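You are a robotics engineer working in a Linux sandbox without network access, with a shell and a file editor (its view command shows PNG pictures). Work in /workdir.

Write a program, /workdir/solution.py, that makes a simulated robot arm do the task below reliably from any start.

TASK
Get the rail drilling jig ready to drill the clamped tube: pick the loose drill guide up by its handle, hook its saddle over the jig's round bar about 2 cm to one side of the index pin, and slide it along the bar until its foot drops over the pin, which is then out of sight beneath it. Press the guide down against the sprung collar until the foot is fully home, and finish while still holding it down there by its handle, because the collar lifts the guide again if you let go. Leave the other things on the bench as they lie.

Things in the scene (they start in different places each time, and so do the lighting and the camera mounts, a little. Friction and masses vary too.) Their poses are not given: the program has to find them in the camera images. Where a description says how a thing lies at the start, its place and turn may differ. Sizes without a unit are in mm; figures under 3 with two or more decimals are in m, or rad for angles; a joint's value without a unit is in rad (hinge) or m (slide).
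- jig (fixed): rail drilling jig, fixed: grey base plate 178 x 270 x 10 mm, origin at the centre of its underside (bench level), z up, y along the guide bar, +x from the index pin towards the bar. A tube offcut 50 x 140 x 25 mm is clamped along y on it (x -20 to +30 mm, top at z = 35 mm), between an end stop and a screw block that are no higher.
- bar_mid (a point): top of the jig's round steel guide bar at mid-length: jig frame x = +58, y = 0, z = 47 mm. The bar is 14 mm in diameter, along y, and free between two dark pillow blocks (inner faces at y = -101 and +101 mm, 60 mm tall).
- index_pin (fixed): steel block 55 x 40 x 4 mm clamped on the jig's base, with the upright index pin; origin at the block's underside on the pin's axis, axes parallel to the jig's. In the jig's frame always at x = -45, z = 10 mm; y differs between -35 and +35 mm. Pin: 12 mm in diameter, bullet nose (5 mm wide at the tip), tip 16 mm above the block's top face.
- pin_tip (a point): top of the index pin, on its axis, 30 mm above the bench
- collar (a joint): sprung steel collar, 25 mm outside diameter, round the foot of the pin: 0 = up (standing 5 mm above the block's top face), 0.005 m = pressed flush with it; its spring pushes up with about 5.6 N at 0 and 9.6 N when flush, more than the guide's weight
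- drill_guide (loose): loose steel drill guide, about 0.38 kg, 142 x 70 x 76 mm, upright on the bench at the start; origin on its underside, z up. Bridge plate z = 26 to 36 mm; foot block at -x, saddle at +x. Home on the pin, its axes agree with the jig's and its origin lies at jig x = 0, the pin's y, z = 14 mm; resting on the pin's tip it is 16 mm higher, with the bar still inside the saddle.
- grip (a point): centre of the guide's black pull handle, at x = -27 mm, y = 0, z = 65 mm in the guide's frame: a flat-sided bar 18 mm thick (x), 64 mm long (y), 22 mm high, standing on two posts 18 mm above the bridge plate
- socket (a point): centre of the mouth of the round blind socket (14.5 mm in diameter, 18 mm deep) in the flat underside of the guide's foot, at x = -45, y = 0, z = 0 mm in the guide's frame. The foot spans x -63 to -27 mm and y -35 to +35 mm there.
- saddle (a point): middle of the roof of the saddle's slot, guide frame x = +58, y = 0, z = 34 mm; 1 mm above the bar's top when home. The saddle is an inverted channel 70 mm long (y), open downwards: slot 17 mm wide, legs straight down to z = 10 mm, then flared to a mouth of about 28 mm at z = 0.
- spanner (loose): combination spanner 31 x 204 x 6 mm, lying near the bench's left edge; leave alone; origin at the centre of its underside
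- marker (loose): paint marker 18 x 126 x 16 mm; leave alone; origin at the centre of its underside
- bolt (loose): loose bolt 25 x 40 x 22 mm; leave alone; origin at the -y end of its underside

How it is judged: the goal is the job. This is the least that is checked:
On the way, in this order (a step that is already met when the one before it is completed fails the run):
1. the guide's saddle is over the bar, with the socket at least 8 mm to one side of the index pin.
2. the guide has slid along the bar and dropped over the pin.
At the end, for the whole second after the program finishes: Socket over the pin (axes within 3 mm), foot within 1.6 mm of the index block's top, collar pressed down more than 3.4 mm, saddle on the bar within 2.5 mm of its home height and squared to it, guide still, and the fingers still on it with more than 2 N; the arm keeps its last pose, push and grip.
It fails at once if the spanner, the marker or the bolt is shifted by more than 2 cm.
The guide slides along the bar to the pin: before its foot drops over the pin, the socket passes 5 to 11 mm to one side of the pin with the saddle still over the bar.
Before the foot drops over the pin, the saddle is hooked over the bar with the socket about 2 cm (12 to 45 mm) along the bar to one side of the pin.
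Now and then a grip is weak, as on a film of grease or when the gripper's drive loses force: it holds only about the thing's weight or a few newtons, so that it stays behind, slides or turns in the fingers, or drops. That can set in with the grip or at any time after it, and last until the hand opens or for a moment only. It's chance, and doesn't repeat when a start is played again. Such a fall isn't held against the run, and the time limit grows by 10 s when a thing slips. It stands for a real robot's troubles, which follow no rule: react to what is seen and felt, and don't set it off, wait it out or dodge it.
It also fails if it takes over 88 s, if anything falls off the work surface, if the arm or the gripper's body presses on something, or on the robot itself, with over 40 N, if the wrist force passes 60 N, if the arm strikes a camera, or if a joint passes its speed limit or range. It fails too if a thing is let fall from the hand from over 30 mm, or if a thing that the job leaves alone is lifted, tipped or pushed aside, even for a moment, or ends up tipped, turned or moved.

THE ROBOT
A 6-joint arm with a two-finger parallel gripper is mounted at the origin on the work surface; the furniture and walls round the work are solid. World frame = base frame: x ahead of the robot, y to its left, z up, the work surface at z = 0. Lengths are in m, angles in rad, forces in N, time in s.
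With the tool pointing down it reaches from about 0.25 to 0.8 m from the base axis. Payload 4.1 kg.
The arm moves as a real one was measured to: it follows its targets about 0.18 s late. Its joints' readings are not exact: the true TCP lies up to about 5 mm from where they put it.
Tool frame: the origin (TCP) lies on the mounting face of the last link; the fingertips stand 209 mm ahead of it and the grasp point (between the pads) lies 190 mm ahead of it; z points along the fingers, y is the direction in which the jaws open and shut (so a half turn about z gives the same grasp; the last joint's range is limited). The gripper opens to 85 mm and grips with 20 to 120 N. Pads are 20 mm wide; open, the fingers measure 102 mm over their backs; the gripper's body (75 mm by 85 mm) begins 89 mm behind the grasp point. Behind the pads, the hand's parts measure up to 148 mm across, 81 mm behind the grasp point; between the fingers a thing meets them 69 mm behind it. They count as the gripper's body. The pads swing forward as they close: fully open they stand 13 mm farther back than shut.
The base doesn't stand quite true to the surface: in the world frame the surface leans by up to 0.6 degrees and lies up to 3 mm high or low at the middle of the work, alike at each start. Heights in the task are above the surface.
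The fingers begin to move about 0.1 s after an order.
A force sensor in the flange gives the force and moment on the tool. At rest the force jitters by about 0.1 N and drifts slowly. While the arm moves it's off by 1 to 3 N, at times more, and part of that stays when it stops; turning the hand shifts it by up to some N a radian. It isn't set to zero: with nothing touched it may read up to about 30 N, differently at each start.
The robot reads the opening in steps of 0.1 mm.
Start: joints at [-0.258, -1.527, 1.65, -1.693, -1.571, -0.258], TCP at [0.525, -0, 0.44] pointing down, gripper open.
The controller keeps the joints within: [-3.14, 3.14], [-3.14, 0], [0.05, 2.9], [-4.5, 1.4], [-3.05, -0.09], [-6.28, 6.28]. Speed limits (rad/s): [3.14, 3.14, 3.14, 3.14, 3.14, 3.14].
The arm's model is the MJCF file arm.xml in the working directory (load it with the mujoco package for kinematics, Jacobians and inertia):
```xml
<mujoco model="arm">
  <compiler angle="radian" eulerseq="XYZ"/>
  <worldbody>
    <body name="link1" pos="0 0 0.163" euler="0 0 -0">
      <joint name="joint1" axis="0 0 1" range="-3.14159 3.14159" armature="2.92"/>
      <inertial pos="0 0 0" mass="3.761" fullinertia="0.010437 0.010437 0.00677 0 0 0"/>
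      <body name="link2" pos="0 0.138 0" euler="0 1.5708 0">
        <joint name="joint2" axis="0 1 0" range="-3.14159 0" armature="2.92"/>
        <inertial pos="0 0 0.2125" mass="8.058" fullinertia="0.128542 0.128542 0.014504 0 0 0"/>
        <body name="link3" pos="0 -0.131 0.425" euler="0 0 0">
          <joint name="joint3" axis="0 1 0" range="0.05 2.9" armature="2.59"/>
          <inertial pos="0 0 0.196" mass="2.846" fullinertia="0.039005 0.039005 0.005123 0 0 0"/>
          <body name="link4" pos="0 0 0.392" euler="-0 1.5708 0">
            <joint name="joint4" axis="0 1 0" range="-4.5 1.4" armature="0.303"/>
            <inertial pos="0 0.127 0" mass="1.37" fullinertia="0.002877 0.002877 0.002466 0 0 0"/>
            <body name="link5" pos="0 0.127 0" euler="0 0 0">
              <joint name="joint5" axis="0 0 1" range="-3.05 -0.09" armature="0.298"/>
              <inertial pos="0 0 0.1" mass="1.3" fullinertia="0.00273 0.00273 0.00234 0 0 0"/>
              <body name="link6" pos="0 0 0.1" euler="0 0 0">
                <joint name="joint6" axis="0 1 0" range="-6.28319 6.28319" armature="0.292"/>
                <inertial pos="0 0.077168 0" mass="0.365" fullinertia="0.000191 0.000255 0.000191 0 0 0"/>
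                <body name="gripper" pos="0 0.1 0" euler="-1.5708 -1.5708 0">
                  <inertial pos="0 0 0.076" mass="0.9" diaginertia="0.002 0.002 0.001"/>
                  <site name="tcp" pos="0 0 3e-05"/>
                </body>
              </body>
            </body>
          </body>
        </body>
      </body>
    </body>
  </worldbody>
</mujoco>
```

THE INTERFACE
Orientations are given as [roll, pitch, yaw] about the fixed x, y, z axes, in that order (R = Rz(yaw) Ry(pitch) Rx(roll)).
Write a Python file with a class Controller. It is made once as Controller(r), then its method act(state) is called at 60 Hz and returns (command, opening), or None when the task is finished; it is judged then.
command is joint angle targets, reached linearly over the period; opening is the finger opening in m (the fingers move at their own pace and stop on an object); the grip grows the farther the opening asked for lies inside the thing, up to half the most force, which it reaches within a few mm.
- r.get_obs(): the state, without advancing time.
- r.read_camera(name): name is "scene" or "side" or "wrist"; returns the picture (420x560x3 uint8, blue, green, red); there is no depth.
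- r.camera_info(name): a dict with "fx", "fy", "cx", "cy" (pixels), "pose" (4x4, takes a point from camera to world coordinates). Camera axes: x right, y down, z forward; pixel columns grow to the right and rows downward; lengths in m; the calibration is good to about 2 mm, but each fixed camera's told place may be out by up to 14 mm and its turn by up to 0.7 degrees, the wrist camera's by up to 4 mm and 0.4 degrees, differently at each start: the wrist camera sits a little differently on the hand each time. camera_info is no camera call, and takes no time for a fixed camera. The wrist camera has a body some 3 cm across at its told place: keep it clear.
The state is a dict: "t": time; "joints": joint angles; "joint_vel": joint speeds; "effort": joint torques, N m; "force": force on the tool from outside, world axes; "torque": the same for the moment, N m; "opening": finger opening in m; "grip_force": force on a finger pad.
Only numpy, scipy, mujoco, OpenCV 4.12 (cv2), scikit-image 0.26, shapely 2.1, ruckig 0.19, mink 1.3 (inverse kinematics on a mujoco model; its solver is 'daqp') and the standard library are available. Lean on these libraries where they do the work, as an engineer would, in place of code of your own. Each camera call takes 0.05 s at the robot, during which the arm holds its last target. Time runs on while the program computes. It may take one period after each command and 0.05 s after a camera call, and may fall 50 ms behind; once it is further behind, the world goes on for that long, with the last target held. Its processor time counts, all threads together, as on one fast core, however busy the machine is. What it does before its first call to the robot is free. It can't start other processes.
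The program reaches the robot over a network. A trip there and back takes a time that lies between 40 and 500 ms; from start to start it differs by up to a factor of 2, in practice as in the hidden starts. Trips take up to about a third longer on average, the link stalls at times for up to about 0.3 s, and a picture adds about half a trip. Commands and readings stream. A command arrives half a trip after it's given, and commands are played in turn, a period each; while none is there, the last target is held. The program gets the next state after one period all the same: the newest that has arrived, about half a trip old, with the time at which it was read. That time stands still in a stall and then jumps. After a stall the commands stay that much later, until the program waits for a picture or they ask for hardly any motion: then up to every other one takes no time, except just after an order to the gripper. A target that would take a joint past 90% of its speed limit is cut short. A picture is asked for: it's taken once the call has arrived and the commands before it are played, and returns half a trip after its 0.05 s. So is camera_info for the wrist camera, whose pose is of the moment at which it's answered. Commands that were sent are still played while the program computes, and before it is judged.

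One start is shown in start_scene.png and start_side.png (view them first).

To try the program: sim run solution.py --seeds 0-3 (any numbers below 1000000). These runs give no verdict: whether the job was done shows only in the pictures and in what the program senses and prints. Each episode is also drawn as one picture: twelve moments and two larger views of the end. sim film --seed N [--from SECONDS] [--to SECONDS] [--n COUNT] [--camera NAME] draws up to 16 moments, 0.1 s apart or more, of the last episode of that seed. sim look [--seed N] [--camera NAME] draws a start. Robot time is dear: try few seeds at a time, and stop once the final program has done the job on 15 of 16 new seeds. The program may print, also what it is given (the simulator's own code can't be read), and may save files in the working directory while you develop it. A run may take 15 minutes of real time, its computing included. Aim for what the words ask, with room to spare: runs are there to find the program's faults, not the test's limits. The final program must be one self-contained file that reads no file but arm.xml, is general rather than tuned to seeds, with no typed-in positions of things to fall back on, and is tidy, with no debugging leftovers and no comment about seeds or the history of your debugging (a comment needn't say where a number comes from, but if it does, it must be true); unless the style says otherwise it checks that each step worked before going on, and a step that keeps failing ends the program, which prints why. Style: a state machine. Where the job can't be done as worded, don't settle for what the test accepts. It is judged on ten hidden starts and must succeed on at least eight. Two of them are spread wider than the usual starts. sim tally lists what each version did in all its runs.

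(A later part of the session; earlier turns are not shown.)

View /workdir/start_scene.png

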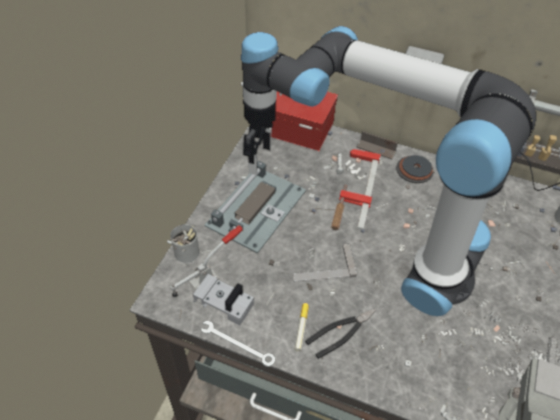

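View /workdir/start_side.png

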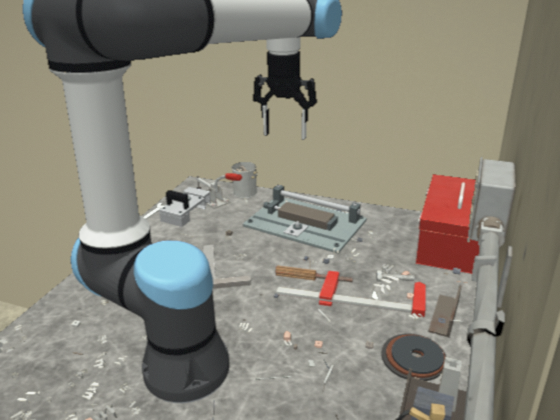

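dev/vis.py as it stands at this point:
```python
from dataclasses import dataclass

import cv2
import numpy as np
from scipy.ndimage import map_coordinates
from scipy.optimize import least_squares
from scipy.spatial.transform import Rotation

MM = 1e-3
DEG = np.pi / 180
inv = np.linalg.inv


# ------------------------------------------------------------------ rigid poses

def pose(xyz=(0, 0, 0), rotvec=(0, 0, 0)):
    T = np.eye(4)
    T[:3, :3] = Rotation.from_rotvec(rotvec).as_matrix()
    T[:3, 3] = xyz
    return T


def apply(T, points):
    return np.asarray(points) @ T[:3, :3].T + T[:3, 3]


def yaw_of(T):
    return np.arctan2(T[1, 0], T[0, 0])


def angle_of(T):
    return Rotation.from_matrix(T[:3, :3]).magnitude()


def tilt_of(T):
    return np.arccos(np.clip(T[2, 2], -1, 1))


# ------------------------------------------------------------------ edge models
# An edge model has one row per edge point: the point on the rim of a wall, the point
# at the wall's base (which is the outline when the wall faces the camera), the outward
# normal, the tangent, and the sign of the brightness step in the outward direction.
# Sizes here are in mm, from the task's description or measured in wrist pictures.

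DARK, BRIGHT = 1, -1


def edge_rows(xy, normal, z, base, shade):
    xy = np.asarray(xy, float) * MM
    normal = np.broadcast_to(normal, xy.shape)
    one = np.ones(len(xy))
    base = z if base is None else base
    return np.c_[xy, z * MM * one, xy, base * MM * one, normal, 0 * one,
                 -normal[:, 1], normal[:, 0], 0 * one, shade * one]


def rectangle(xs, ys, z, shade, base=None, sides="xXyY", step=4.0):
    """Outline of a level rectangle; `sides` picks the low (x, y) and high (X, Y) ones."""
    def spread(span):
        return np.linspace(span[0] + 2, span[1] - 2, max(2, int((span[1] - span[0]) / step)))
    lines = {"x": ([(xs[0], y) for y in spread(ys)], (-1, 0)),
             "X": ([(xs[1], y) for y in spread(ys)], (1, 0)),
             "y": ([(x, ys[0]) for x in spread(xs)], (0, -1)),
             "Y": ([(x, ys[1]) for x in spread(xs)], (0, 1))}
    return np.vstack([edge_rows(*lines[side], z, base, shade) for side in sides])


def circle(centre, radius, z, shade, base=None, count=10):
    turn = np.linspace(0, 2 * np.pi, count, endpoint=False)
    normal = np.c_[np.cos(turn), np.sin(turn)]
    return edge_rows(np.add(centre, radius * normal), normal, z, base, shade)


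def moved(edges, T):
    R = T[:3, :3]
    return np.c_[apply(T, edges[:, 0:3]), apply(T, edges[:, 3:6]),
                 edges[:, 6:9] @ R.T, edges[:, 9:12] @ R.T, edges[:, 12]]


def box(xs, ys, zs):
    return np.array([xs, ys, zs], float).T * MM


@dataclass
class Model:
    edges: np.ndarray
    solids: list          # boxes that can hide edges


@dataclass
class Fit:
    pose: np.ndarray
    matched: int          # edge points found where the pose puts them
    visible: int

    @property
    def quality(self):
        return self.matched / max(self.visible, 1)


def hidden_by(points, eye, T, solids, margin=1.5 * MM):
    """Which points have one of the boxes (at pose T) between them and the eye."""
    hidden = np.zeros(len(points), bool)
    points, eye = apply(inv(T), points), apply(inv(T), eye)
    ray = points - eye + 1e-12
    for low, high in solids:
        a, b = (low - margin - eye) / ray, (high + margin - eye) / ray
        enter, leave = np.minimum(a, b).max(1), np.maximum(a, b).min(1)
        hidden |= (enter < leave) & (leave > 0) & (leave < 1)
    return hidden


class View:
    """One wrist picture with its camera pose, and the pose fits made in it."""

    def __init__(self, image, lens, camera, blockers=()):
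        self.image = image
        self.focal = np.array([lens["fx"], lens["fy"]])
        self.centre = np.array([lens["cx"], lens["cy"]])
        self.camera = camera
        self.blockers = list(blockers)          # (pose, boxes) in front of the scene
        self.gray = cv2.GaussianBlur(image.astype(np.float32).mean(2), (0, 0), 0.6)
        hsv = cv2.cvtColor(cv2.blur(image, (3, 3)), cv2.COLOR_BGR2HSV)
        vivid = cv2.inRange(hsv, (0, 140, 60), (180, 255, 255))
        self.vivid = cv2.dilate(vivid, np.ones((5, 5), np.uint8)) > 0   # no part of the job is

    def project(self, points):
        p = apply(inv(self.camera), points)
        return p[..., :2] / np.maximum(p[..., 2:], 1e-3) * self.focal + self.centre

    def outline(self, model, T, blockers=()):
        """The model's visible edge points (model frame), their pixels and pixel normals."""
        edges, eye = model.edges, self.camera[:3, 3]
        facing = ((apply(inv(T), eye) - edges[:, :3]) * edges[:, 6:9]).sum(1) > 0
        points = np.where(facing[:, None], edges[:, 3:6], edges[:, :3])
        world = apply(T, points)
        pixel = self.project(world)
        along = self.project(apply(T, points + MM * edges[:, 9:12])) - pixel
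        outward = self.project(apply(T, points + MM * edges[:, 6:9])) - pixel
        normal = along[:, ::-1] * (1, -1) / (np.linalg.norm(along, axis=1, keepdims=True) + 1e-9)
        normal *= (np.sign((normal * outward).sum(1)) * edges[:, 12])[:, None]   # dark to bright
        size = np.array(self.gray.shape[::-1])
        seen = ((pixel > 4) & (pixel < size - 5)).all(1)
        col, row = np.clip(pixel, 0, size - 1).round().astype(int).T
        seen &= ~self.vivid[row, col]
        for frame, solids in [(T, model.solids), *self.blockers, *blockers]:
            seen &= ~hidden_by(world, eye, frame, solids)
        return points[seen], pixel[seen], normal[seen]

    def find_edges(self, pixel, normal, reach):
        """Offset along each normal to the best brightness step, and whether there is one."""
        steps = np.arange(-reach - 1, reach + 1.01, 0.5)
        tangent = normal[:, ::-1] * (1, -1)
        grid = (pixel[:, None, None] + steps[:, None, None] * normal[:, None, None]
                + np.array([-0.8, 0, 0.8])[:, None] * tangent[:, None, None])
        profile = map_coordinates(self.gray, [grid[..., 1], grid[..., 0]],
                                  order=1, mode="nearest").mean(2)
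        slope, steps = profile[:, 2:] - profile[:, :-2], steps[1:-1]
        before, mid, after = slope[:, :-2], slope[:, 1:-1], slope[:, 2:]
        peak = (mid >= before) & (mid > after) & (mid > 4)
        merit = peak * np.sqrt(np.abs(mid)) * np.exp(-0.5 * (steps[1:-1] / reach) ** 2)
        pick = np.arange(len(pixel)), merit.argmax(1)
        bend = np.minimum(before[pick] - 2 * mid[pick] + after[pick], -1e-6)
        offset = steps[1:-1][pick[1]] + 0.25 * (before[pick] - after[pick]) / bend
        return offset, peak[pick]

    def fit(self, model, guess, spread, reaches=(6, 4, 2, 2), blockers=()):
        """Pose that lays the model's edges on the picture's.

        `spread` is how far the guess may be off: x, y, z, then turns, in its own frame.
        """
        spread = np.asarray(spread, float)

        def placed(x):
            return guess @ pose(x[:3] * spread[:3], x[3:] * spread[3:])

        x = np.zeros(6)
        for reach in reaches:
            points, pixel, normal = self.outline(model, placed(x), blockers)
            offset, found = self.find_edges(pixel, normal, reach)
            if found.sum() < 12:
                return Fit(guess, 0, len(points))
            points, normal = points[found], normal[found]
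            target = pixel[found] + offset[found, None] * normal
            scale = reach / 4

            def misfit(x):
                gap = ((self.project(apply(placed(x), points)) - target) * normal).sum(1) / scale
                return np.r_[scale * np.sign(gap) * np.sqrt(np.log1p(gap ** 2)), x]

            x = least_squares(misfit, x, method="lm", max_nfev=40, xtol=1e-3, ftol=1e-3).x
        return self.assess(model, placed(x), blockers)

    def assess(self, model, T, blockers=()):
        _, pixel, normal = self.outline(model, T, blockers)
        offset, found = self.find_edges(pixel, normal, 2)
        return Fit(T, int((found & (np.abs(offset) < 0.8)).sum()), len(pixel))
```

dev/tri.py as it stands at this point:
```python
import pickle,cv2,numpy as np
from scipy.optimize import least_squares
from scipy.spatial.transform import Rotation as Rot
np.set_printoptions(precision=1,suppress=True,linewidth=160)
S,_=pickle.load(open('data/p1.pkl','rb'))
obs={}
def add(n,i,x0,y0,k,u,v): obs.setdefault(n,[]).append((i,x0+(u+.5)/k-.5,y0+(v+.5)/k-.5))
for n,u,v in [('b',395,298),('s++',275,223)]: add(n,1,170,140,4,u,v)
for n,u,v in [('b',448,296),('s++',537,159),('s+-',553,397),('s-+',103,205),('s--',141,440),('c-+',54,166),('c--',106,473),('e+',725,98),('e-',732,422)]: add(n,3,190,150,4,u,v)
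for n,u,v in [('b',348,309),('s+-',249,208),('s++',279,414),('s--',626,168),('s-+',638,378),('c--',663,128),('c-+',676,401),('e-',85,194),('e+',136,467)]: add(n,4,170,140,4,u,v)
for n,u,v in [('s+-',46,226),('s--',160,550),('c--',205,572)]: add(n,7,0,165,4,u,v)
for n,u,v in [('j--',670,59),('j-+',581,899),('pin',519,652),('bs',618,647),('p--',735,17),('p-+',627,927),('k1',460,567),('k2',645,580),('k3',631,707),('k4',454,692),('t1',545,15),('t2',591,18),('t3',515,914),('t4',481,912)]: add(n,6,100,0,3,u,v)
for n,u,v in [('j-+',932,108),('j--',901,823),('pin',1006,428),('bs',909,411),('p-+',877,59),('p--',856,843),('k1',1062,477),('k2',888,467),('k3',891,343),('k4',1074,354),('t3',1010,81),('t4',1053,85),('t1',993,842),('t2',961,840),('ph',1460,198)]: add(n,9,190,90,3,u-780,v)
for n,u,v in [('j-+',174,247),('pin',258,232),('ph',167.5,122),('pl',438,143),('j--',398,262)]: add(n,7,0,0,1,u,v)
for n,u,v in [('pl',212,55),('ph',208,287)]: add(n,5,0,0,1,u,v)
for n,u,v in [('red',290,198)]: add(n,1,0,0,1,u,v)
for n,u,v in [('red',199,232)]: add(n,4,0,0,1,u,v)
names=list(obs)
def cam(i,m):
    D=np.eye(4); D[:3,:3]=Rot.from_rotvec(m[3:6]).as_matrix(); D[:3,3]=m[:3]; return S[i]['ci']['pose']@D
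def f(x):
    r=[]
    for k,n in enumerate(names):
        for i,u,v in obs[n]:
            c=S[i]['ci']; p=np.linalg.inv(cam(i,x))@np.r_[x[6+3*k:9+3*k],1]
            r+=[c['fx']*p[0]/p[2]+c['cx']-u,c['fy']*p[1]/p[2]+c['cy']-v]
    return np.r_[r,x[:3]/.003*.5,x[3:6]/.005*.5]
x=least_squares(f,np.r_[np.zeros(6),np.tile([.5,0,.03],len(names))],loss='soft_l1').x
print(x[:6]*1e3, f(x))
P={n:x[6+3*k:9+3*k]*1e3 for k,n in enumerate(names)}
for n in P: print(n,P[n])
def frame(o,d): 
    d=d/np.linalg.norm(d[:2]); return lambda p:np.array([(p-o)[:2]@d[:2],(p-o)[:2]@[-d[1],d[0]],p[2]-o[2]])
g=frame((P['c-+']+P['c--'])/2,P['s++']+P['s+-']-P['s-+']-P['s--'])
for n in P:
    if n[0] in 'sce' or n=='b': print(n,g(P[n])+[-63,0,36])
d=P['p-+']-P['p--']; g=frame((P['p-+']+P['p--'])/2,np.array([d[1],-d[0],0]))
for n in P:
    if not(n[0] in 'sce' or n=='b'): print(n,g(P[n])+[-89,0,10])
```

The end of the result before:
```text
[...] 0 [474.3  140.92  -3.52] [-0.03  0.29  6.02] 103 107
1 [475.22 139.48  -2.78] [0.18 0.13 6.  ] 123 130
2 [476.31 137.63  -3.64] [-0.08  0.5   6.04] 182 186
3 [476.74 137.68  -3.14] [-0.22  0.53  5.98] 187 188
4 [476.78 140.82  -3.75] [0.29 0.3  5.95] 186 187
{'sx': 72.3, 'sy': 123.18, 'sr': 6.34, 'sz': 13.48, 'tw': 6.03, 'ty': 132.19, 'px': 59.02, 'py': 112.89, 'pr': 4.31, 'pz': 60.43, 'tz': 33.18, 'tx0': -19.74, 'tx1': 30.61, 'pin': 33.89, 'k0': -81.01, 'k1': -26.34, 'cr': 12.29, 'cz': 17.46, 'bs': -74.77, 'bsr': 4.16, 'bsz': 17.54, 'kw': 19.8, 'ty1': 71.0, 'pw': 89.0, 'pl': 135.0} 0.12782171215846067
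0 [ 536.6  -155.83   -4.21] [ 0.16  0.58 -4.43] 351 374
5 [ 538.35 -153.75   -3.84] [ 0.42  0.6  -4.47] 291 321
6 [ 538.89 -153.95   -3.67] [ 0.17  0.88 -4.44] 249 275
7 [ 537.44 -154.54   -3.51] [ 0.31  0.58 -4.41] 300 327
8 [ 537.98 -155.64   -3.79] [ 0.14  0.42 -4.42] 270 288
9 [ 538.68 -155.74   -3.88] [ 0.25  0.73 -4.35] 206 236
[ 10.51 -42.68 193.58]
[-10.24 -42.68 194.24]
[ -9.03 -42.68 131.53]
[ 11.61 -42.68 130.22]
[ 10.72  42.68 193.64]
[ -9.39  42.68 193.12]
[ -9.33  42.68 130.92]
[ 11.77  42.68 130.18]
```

```bash
cd /workdir; sed -i "s/^run(guide.*/run(guide,gp,G,[0,1,2,3,4],['sy'])/; s/^run(jig.*/run(jig,jp,J,[0,5,6,7,8,9],['py','px'])/" dev/calib.py; python dev/calib.py | head -13
```

```text
{'sx0': -52.75, 'sx1': 35.04, 'sy': 26.0, 'sr': 3.61, 'sz': 38.57, 'bx': 14.58, 'br': 9.48, 'bz': 41.33, 'b2': 5.8, 'b3': 3.82, 'x1': 44.08, 'x2': 72.03, 'sadz': 41.54, 'hz': 72.13, 'hx': 8.85, 'hy': 32.0, 'w': 34.49, 'xl': -62.12} 0.10141535722896372
0 [476.54 138.94   1.98] [0.   0.51 6.06] 103 106
1 [476.66 139.45   1.3 ] [0.18 0.72 6.04] 121 128
2 [476.45 139.35   1.2 ] [0.31 0.93 5.95] 179 184
3 [476.66 139.34   1.1 ] [0.17 0.91 5.93] 185 187
4 [476.89 139.04   1.23] [-0.19  0.66  6.02] 183 185
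{'sx': 72.02, 'sy': 122.08, 'sr': 6.29, 'sz': 13.35, 'tw': 5.97, 'ty': 131.01, 'px': 58.0, 'py': 112.0, 'pr': 4.28, 'pz': 59.99, 'tz': 33.01, 'tx0': -20.0, 'tx1': 29.92, 'pin': 33.63, 'k0': -80.62, 'k1': -26.49, 'cr': 12.22, 'cz': 17.11, 'bs': -74.5, 'bsr': 4.17, 'bsz': 17.09, 'kw': 19.62, 'ty1': 70.48, 'pw': 87.78, 'pl': 134.05} 0.10869135150333492
0 [ 537.61 -154.52   -0.54] [ 0.3   0.78 -4.46] 350 370
5 [ 538.69 -154.29   -0.92] [ 0.35  0.74 -4.47] 298 314
6 [ 538.87 -154.4    -1.06] [ 0.16  0.91 -4.45] 257 272
7 [ 538.41 -154.41   -0.92] [ 0.37  0.69 -4.42] 312 326
8 [ 538.38 -154.77   -0.64] [ 0.13  0.54 -4.43] 267 281
9 [ 538.66 -154.67   -1.31] [ 0.22  0.84 -4.4 ] 221 234
```

```bash
cd /workdir; python - <<'E'
v=open('dev/vis.py').read()
body=v[v.index('MM = 1e-3'):]
head='''"""Hook the drill guide over the jig's bar, slide it onto the index pin and press it home.

The wrist camera finds the jig, the pin and the guide by fitting edge models to its
pictures, and measures how the guide sits in the fingers. The force sensor tells when the
foot touches the pin, drops over it and is home. Controller is a state machine: each state
is a generator that yields once per control period and returns the next state.
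"""
from collections import Counter, deque
from dataclasses import dataclass

import cv2
import mink
import mujoco
import numpy as np
import ruckig
from scipy.ndimage import map_coordinates
from scipy.optimize import least_squares
from scipy.spatial.transform import Rotation

'''
models='''GUIDE = Model(
    np.vstack([
        rectangle((-62.3, 44), (-34.5, 34.5), 36, BRIGHT, sides="xyY"),             # bridge plate
        rectangle((44, 71.8), (-34.5, 34.5), 41.5, BRIGHT, sides="XyY"),            # saddle
        *[circle((x, y), 3.6, 38.6, DARK, 36) for x in (-53, 34.8) for y in (-26, 26)],
        circle((14.4, 0), 9.5, 41.3, DARK, 36, 20),                                 # drill bush
        circle((14.4, 0), 3.8, 41.3, DARK),                                         # its bore
        rectangle((-36, -18.2), (-30, 30), 72.2, DARK, 57.8, sides="xX"),           # handle
    ]),
    [box((-36, -18), (-32, 32), (54, 76)),
     box((-34, -20), (20, 31), (36, 54)), box((-34, -20), (-31, -20), (36, 54))])
GUIDE_BULK = [*GUIDE.solids, box((-63, 73), (-35, 35), (26, 42)),
              box((-63, -27), (-35, 35), (0, 26)), box((38, 79), (-35, 35), (0, 26))]

JIG = Model(
    np.vstack([
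        rectangle((-87.8, 87.8), (-134, 134), 10, BRIGHT, step=8),                  # base plate
        rectangle((-51, -39), (-131, 131), 10, DARK, step=6),                       # slot
        rectangle((-20, 30), (-70, 70.4), 33, DARK, 12, sides="xXY", step=6),       # tube
        *[circle((-72, y), 6.3, 13.4, DARK, 10, 12) for y in (-122, 122)],          # cap screws
        *[circle((58, y), 4.3, 60, BRIGHT, None, 12) for y in (-112, 112)],         # set screws
    ]),
    [box((-20, 30), (-70, 70), (10, 35)), box((51, 65), (-101, 101), (33, 47)),
     box((43, 73), (101, 123), (10, 60)), box((43, 73), (-123, -101), (10, 60))])

INDEX_BLOCK = Model(                                    # in the jig's frame, for a pin at y = 0
    np.vstack([
        rectangle((-80.6, -26.5), (-19.6, 19.6), 14, BRIGHT),
        circle((-45, 0), 12.2, 17.1, DARK, 14, 20),                                 # collar
        circle((-74.5, 0), 4.2, 17.1, DARK, 14),                                    # clamp screw
    ]), [])


def pad_model(opening):
    """The outline of the black faces of the wide-open pads, in the tool frame."""
    rows = []
    for side in (-1, 1):
        face = rectangle((-10, 10), (140, 196), 0, DARK, sides="xY", step=2)
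        rows.append(moved(face, pose((0, side * opening / 2, 0), (90 * DEG, 0, 0))))
    return Model(np.vstack(rows), [])


def hand_solids(opening):
    """Boxes round the gripper, in the tool frame."""
    gap = opening / 2 / MM
    tip = 209 - 13 * (opening / 0.085) ** 2
    solids = [box((-38, 38), (-45, 45), (0, 103))]
    for side in (-1, 1):
        solids += [box((-11, 11), sorted((side * gap, side * (gap + 9))), (tip - 66, tip)),
                   box((-15, 15), sorted((side * gap, side * (gap + 20))), (100, tip - 38)),
                   box((-20, 20), sorted((side * gap, side * (gap + 34))), (80, tip - 62))]
    return solids


'''
body=body.replace('@dataclass\nclass Fit:',models+'# ------------------------------------------------------------------ vision\n\n@dataclass\nclass Fit:')
search='''
    def candidates(self, model, levels, around, radius, height=0.0, count=4):
        """Likely level poses of the model near a point, at any yaw, the best first.

        The picture is mapped onto a plane at each of the model's `levels` of height, and
        its edge directions there are correlated with the model's.
        """
        cell = 2.5 * MM
        half = int(np.linalg.norm(model.edges[:, :2], axis=1).max() / cell) + 2
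        span = int(radius / cell) + half
        axis = np.arange(-span, span + 1) * cell
        x, y = np.meshgrid(around[0] + axis, around[1] + axis)
        fields = []
        for level in levels:
            plane = np.dstack([x, y, np.full_like(x, height + level)])
            pixel = self.project(plane).astype(np.float32)
            flat = cv2.remap(self.gray, pixel, None, cv2.INTER_LINEAR, borderValue=np.nan)
            slope = np.nan_to_num(np.dstack(np.gradient(flat)[::-1]))
            slope /= np.linalg.norm(slope, axis=2, keepdims=True) + 10
            fields.append(cv2.GaussianBlur(slope, (0, 0), 0.9))
        field = np.dstack(fields).astype(np.float32)
        layer = np.abs(model.edges[:, 2:3] - levels).argmin(1)
        peaks = []
        for yaw in np.arange(-np.pi, np.pi, 4 / half):
            edges = moved(model.edges, pose(rotvec=(0, 0, yaw)))
            col, row = (edges[:, :2] / cell).round().astype(int).T + half
            template = np.zeros((2 * half + 1, 2 * half + 1, len(levels), 2), np.float32)
            np.add.at(template, (row, col, layer), edges[:, 6:8] * edges[:, 12:])
            score = cv2.matchTemplate(field, template.reshape(*template.shape[:2], -1),
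                                      cv2.TM_CCORR)
            _, best, _, (col, row) = cv2.minMaxLoc(score)
            place = x[row + half, col + half], y[row + half, col + half], height
            peaks.append((best, pose(place, (0, 0, yaw))))
        peaks.sort(key=lambda peak: -peak[0])
        return [T for _, T in peaks[:count]]
'''
open('dev/part1.py','w').write(head+body+search)
E
cat > dev/t1.py <<'E'
import sys,pickle,time,glob; sys.path.insert(0,'dev')
from part1 import *
cv2.setNumThreads(1)
np.set_printoptions(precision=2,suppress=True,linewidth=160)
S,_=pickle.load(open('data/p1.pkl','rb')); s=S[0]
def show(f): return f"{f.pose[:3,3]*1e3} {Rotation.from_matrix(f.pose[:3,:3]).as_euler('xyz')/DEG} {f.matched}/{f.visible}"
out=[]
for n in range(4,int(sys.argv[1])):
    im=cv2.imread(f'pics/look_{n}.png')
    v=View(im,s['ci'],s['ci']['pose'])
    f=v.fit(pad_model(.08536),s['T'],[.003]*3+[.004]*3,(10,6,3,2))
    cam=s['T']@inv(f.pose)@s['ci']['pose']
    print(n,(inv(s['T'])@cam-inv(s['T'])@s['ci']['pose'])[:3,3]*1e3,f.matched,f.visible)
    v=View(im,s['ci'],cam,[(s['T'],hand_solids(.085))])
    for m,l in ((JIG,(.011,.033)),(GUIDE,(.038,.066))):
        t=time.process_time()
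        c=v.candidates(m,l,(.53,0),.38); t1=time.process_time()
        fs=[v.fit(m,T,[.01,.01,.004,.015,.015,.1]) for T in c]; f=max(fs,key=lambda f:f.matched)
        print('   ',show(f),[g.matched for g in fs],round(t1-t,2),round(time.process_time()-t1,2))
        for p in v.outline(m,f.pose)[1]: cv2.circle(im,tuple(p.round().astype(int)),0,(0,255,0))
    out.append(im)
cv2.imwrite('m.png',np.vstack([np.hstack(out[i*3:i*3+3]) for i in range(4)]))
E
python dev/t1.py 17
```

```text
4 [ 0.92 -2.62  2.71] 76 76
    [ 537.31 -153.74   -3.52] [ 0.42  0.69 -4.43] 279/296 [279, 279, 108, 164] 1.8 0.07
    [476.6  139.72  -0.57] [0.06 0.12 5.93] 115/119 [115, 66, 115, 115] 0.73 0.06
5 [0.51 1.31 2.12] 76 76
    [ 564.66 -164.88   -3.72] [ 0.25  0.54 -3.48] 249/295 [249, 95, 145, 44] 1.72 0.07
    [502.8  254.24  -1.28] [ 0.42  0.5  10.08] 175/189 [175, 175, 175, 36] 0.69 0.06
6 [ 1.7  -1.43  0.97] 74 76
    [ 478.22 -149.18   -2.43] [  0.08   0.47 -15.81] 245/262 [245, 245, 94, 69] 1.68 0.06
    [488.45 121.92  -0.45] [ -0.07   0.39 -16.74] 141/147 [141, 141, 75, 141] 0.69 0.05
7 [-1.37 -1.37  3.27] 76 76
    [575.74 -28.95  -3.93] [  0.25   0.85 -12.15] 274/291 [274, 274, 97, 50] 1.68 0.07
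    [534.89 223.66  -1.47] [ 0.57  0.45 27.81] 151/163 [151, 151, 151, 0] 0.69 0.04
8 [-1.72 -1.34 -1.46] 76 76
    [ 527.8  -147.86   -2.32] [  0.28   0.75 -11.46] 280/295 [280, 280, 104, 149] 1.67 0.07
    [506.11 155.4    0.38] [ -0.03   0.57 -20.89] 149/157 [149, 76, 35, 149] 0.69 0.05
9 [-3.8  -1.91  0.08] 76 76
    [ 577.05 -123.84   -3.61] [  0.15   0.61 -16.15] 240/295 [240, 240, 83, 90] 1.64 0.07
    [491.08 135.31  -1.05] [0.42 0.03 8.72] 127/131 [127, 127, 37, 23] 0.67 0.05
10 [-1.01 -2.44  4.47] 76 76
    [514.04 -17.43  -2.11] [ 0.32  0.63 -6.28] 249/281 [249, 249, 80, 66] 1.64 0.06
    [407.06 274.01   2.66] [ 0.58  0.13 15.88] 110/112 [110, 110, 44, 39] 0.69 0.04
11 [-0.99 -0.21  2.5 ] 76 76
    [ 473.44 -138.71   -1.12] [ 0.4   0.74 10.79] 219/241 [219, 83, 59, 100] 1.63 0.06
    [432.46 182.63   2.23] [0.23 0.19 3.25] 100/100 [100, 100, 8, 100] 0.68 0.04
12 [-0.15  0.44  2.39] 76 76
    [ 570.16 -111.33   -3.74] [ 0.14  0.77 -4.88] 260/295 [260, 260, 90, 67] 1.68 0.07
    [436.67 152.42   1.19] [-0.2   0.59 -4.6 ] 84/91 [83, 84, 11, 8] 0.68 0.05
13 [-0.99 -2.58  2.13] 76 76
    [572.53 -68.34  -2.06] [ 0.4   0.23 13.93] 235/290 [235, 84, 135, 23] 1.64 0.06
    [424.22 264.56   0.29] [ 0.74 -0.23 19.95] 121/126 [121, 121, 121, 63] 0.67 0.05
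14 [ 1.14  1.08 -0.11] 76 76
    [574.8  -82.17  -4.44] [ 0.4   0.6  11.37] 260/295 [260, 260, 82, 16] 1.64 0.05
    [495.1  137.73  -1.44] [ 0.39  0.4  34.21] 138/138 [138, 138, 138, 59] 0.66 0.05
15 [ 1.93 -1.97  0.16] 76 76
    [ 526.64 -140.83   -2.06] [  0.18   0.34 -13.11] 263/295 [263, 263, 89, 93] 1.64 0.07
    [547.82  97.06  -3.13] [ 0.12  0.5  -6.53] 180/186 [180, 180, 90, 180] 0.68 0.06
16 [-2.36 -0.91  4.11] 76 76
    [ 562.46 -129.96   -3.17] [ 0.63  0.51 14.46] 270/296 [270, 270, 105, 165] 1.73 0.06
    [505.23 111.86   0.18] [ -0.08   0.56 -20.38] 149/154 [149, 149, 149, 79] 0.71 0.05
```

```bash
cd /workdir; python - <<'E'
s=open('dev/part1.py').read()
s=s.replace('''        cell = 2.5 * MM
        half = int(np.linalg.norm(model.edges[:, :2], axis=1).max() / cell) + 2
''','''        extent = np.linalg.norm(model.edges[:, :2], axis=1).max()
        cell = max(2.5 * MM, extent / 48)
        half = int(extent / cell) + 2
''').replace("4 / half","3.5 / half")
s+='''

# ------------------------------------------------------------------ the arm
# The hand frame sits at the grasp point, z up the fingers, x across the jaws and the
# camera towards -y: it is parallel to the guide's frame when the guide is held.

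PERIOD = 1 / 60
TOOL_IN_HAND = np.array([[0, -1, 0, 0], [-1, 0, 0, 0], [0, 0, -1, 0.190], [0, 0, 0, 1.0]])


def to_coords(T):
    return np.r_[T[:3, 3], Rotation.from_matrix(T[:3, :3]).as_euler("xyz")]


def from_coords(c):
    return pose(c[:3], Rotation.from_euler("xyz", c[3:]).as_rotvec())


class Arm:
    """Kinematics of the hand frame, and the commanded pose with its joint targets."""

    def __init__(self):
        model = mujoco.MjModel.from_xml_path("arm.xml")
        self.commanded = mink.Configuration(model)
        self.measured = mink.Configuration(model)
        self.task = mink.FrameTask("tcp", "site", position_cost=1.0, orientation_cost=1.0)
        self.limits = [mink.ConfigurationLimit(model)]
        self.target = None

    def start_at(self, joints):
        self.commanded.update(np.array(joints))
        self.target = self.hand_at(joints)

    def hand_at(self, joints):
        self.measured.update(np.array(joints))
        tool = self.measured.get_transform_frame_to_world("tcp", "site").as_matrix()
        return tool @ inv(TOOL_IN_HAND)

    def command(self, hand):
        self.target = hand
        self.task.set_target(mink.SE3.from_matrix(hand @ TOOL_IN_HAND))
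        for _ in range(2):
            step = mink.solve_ik(self.commanded, [self.task], 1.0, "daqp",
                                 damping=1e-9, limits=self.limits)
            self.commanded.integrate_inplace(step, 1.0)

    def follow(self, goals, speed, interrupt):
        """Move through the goals, rounding the corners; brake once interrupt() is true."""
        planner = ruckig.Ruckig(6, PERIOD)
        now, out = ruckig.InputParameter(6), ruckig.OutputParameter(6)
        now.current_position = to_coords(self.target)
        now.max_velocity = [speed] * 3 + [min(1.5, 8 * speed)] * 3
        now.max_acceleration = [0.7] * 3 + [3.5] * 3
        now.max_jerk = [5.0] * 3 + [25.0] * 3
        now.synchronization = ruckig.Synchronization.Phase
        braking = False
        for index, goal in enumerate(goals):
            now.target_position = to_coords(goal)
            rounding = 0.012 if index < len(goals) - 1 else 0.0
            while True:
                if not braking and interrupt():
                    braking = True
                    now.control_interface = ruckig.ControlInterface.Velocity
                working = planner.update(now, out) == ruckig.Result.Working
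                out.pass_to_input(now)
                self.command(from_coords(np.array(out.new_position)))
                yield
                near = np.linalg.norm(self.target[:3, 3] - goal[:3, 3]) < rounding
                if not working or (near and not braking):
                    break
            if braking:
                return False
        return True
'''
open('dev/part1.py','w').write(s)
E
cat > dev/part2.py <<'E'


class Controller:
    def __init__(self, robot):
        cv2.setNumThreads(1)
        self.arm = Arm()
        self.robot = robot
        self.state = robot.get_obs()
        self.arm.start_at(self.state["joints"])
        self.hand=self.arm.target
        self.forces = deque(maxlen=4)
        self.opening = 0.085
        self.lens = robot.camera_info("wrist")
        self.mount = inv(self.arm.target) @ self.lens["pose"]
        self.g=self.main()
    def act(self, state):
        self.state = state
        self.hand = self.arm.hand_at(state["joints"])
        self.forces.append(state["force"])
        try: next(self.g)
        except StopIteration: return None
        return self.arm.commanded.q, self.opening
    def wait(self,t):
        for _ in range(round(t/PERIOD)): yield
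    def move(self,*goals,speed=.3,interrupt=lambda:False):
        return (yield from self.arm.follow(goals,speed,interrupt))
    def look(self):
        yield from self.wait(.35)
        image=self.robot.read_camera("wrist")
        st=self.robot.get_obs()
        self.hand=self.arm.hand_at(st["joints"])
        return View(image,self.lens,self.hand@self.mount,[(self.hand@TOOL_IN_HAND,hand_solids(st["opening"]))])
    def main(self):
        v=yield from self.look()
        tool=self.hand@TOOL_IN_HAND
        v.blockers=[]
        f=v.fit(pad_model(self.state['opening']),tool,[.003]*3+[.004]*3,(10,6,3,2))
        self.mount=TOOL_IN_HAND@inv(f.pose)@v.camera
        v=View(v.image,self.lens,self.hand@self.mount,[(tool,hand_solids(.085))])
        LOOSE=[.01,.01,.004,.015,.015,.1]
        J,G=[max([v.fit(m,T,LOOSE) for T in v.candidates(m,l,(.53,0),.36)],key=lambda f:f.matched).pose for m,l in ((JIG,(.011,.033)),(GUIDE,(.038,.066)))]
        yield from self.move(pose(apply(J,(-.01,.05,.17)),(0,0,yaw_of(J))))
        v=yield from self.look()
        J=v.fit(JIG,J,LOOSE).pose
        y=max(np.arange(-.04,.041,.001),key=lambda y:v.assess(INDEX_BLOCK,J@pose((0,y,0))).matched)
        B=v.fit(INDEX_BLOCK,J@pose((0,y,0)),[1e-5,.002,1e-5,1e-5,1e-5,1e-5],(3,2))
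        y=(inv(J)@B.pose)[1,3]; print('pin',y,B.matched,B.visible)
        JP=Model(np.vstack([JIG.edges,moved(INDEX_BLOCK.edges,pose((0,y,0)))]),JIG.solids)
        yield from self.move(pose(apply(G,(-.027,0,.14)),(0,0,yaw_of(G))))
        v=yield from self.look()
        G=v.fit(GUIDE,G,LOOSE).pose
        self.opening=.042
        yield from self.move(pose(apply(G,(-.027,0,.061)),(0,0,yaw_of(G))),speed=.1)
        yield from self.wait(.3)
        self.opening=0.
        yield from self.wait(1.)
        def rel(v,I):
            f=v.fit(GUIDE,self.hand@I,[.004]*3+[.03]*3); I=inv(self.hand)@f.pose
            print(round(self.state['t'],1),'in hand',to_coords(I)*[1e3,1e3,1e3,57.3,57.3,57.3],f.matched,f.visible,self.state['opening'],self.state['grip_force'],self.state['force']); return I
        def relj(v,I,J):
            f=v.fit(JP,J,[.003]*3+[.005]*3,blockers=[(self.hand@I,GUIDE_BULK)])
            print('   jig',to_coords(f.pose)*[1e3,1e3,1e3,57.3,57.3,57.3],f.matched,f.visible,'guide in jig',to_coords(inv(f.pose@pose((0,y,.014)))@self.hand@I)*[1e3,1e3,1e3,57.3,57.3,57.3]); return f.pose
        v=yield from self.look(); I=rel(v,inv(self.hand)@G)
        yield from self.move(pose((0,0,.07))@self.arm.target,speed=.1)
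        v=yield from self.look(); I=rel(v,I)
        s=-np.sign(y)*.02
        yield from self.move(J@pose((-.05,.175,.07))@inv(I),J@pose((-.05,y+s,.07))@inv(I),J@pose((0,y+s,.06))@inv(I),speed=.2)
        v=yield from self.look(); I=rel(v,I); J=relj(v,I,J)
        yield from self.move(J@pose((0,y+s,.034))@inv(I),speed=.03)
        v=yield from self.look(); I=rel(v,I); J=relj(v,I,J)
        yield from self.move(J@pose((0,y+s,.032))@inv(I),speed=.03)
        yield from self.wait(.8)
        F0=np.mean(self.forces,0)
        def creep(z,yy,F,zmin):
            while z>zmin and (np.mean(self.forces,0)-F0)[2]<F:
                z-=.001*PERIOD; self.arm.command(J@pose((0,yy,z))@inv(I)); yield
            return z
        z=yield from creep(.032,y+s,4,.027); print('touch',z)
        v=yield from self.look(); rel(v,I); relj(v,I,J)
        yield from self.move(J@pose((0,y,z))@inv(I),speed=.008)
        yield from self.wait(.6)
        if (np.mean(self.forces,0)-F0)[2]>4: return
        yield from self.move(J@pose((0,y,.02))@inv(I),speed=.005)
        z=yield from creep(.02,y,14,.01); print('home',z)
        v=yield from self.look(); I2=rel(v,I); relj(v,I2,J)
        yield from self.wait(2)
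E
cat > dev/tail.py <<'E'


import pickle, time, os
np.set_printoptions(precision=2,suppress=True,linewidth=170)
_C=Controller
class Controller(_C):
    def __init__(s,r):
        s._log=[]; s._views=[]; super().__init__(r); s._name='data/run_%d_%d.pkl'%(time.time(),s.state['force'][0]*1000%1000)
    def look(s,*a,**k):
        v=yield from super().look(*a,**k)
        s._views.append(dict(im=v.image,cam=v.camera,lens=s.lens,hand=s.hand,st=s.robot.get_obs(),blockers=v.blockers)); return v
    def act(s,st):
        o=super().act(st)
        s._log.append(np.r_[st['t'],to_coords(s.hand),to_coords(s.arm.target),st['force'],st['torque'],st['opening'],st['grip_force'],s.opening])
        if o is None:
            pickle.dump((np.array(s._log),s._views),open(s._name,'wb')); print(s._name)
        return o
E
cat dev/part1.py dev/part2.py dev/tail.py > dev/p2.py; sim run dev/p2.py --seeds 3
```

```text
seed 3: ran (40.52 s, 1.76 s of it while the program computed)
  peaks (forces smoothed over 0.04 s; joint_speed as a share of its limit): {'wrist_N': 25.17, 'joint_speed': 0.49}
  printed:
    pin -0.027009293999728345 73 74
    10.7 in hand [ 26.63  -0.4  -61.06   0.32   0.38  -0.06] 85 96 0.0154 60.30586838722229 [ 2.28 -0.83  4.26]
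    12.7 in hand [ 24.59   0.79 -62.36   0.96   2.12   0.15] 106 109 0.0154 59.5543098449707 [ 2.04 -1.51 -2.87]
    16.2 in hand [ 25.86   0.22 -61.92   0.8    0.94   0.13] 106 107 0.01529 60.34075850620866 [ 2.33 -1.83 -3.23]
       jig [578.2  -29.27  -2.82   0.32   0.73 -12.14] 151 158 guide in jig [ 0.37 19.65 46.21 -0.23 -1.21 -0.1 ]
    18.3 in hand [ 25.86   0.   -62.01   0.5    0.94   0.11] 106 107 0.01529 60.3406672552228 [ 2.39 -1.66 -3.25]
       jig [578.04 -29.2   -2.71   0.39   0.79 -12.13] 142 147 guide in jig [-0.17 19.81 19.47 -0.36 -0.01 -0.03]
    touch 0.029383333333333234
    22.9 in hand [ 25.58  -0.27 -62.14   0.24   1.18   0.03] 106 107 0.01529 61.2085400725482 [ 1.39 -0.72  4.23]
       jig [578.   -29.14  -2.64   0.41   0.83 -12.14] 143 147 guide in jig [ 0.16 20.07 15.66 -0.02 -0.07  0.02]
    home 0.01279999999999959
    36.2 in hand [ 25.7   -0.02 -62.42   0.39   1.08   0.08] 104 107 0.01529 62.474899105145596 [-1.28 -0.88 15.39]
       jig [577.95 -29.05  -2.79   0.39   0.82 -12.13] 114 116 guide in jig [ 0.69 -0.21 -0.31 -0.14 -0.03 -0.02]
    data/run_1799222079_79.pkl
seed 3 drawn, picture: /workdir/pics/film_3_3.png
1 run
```

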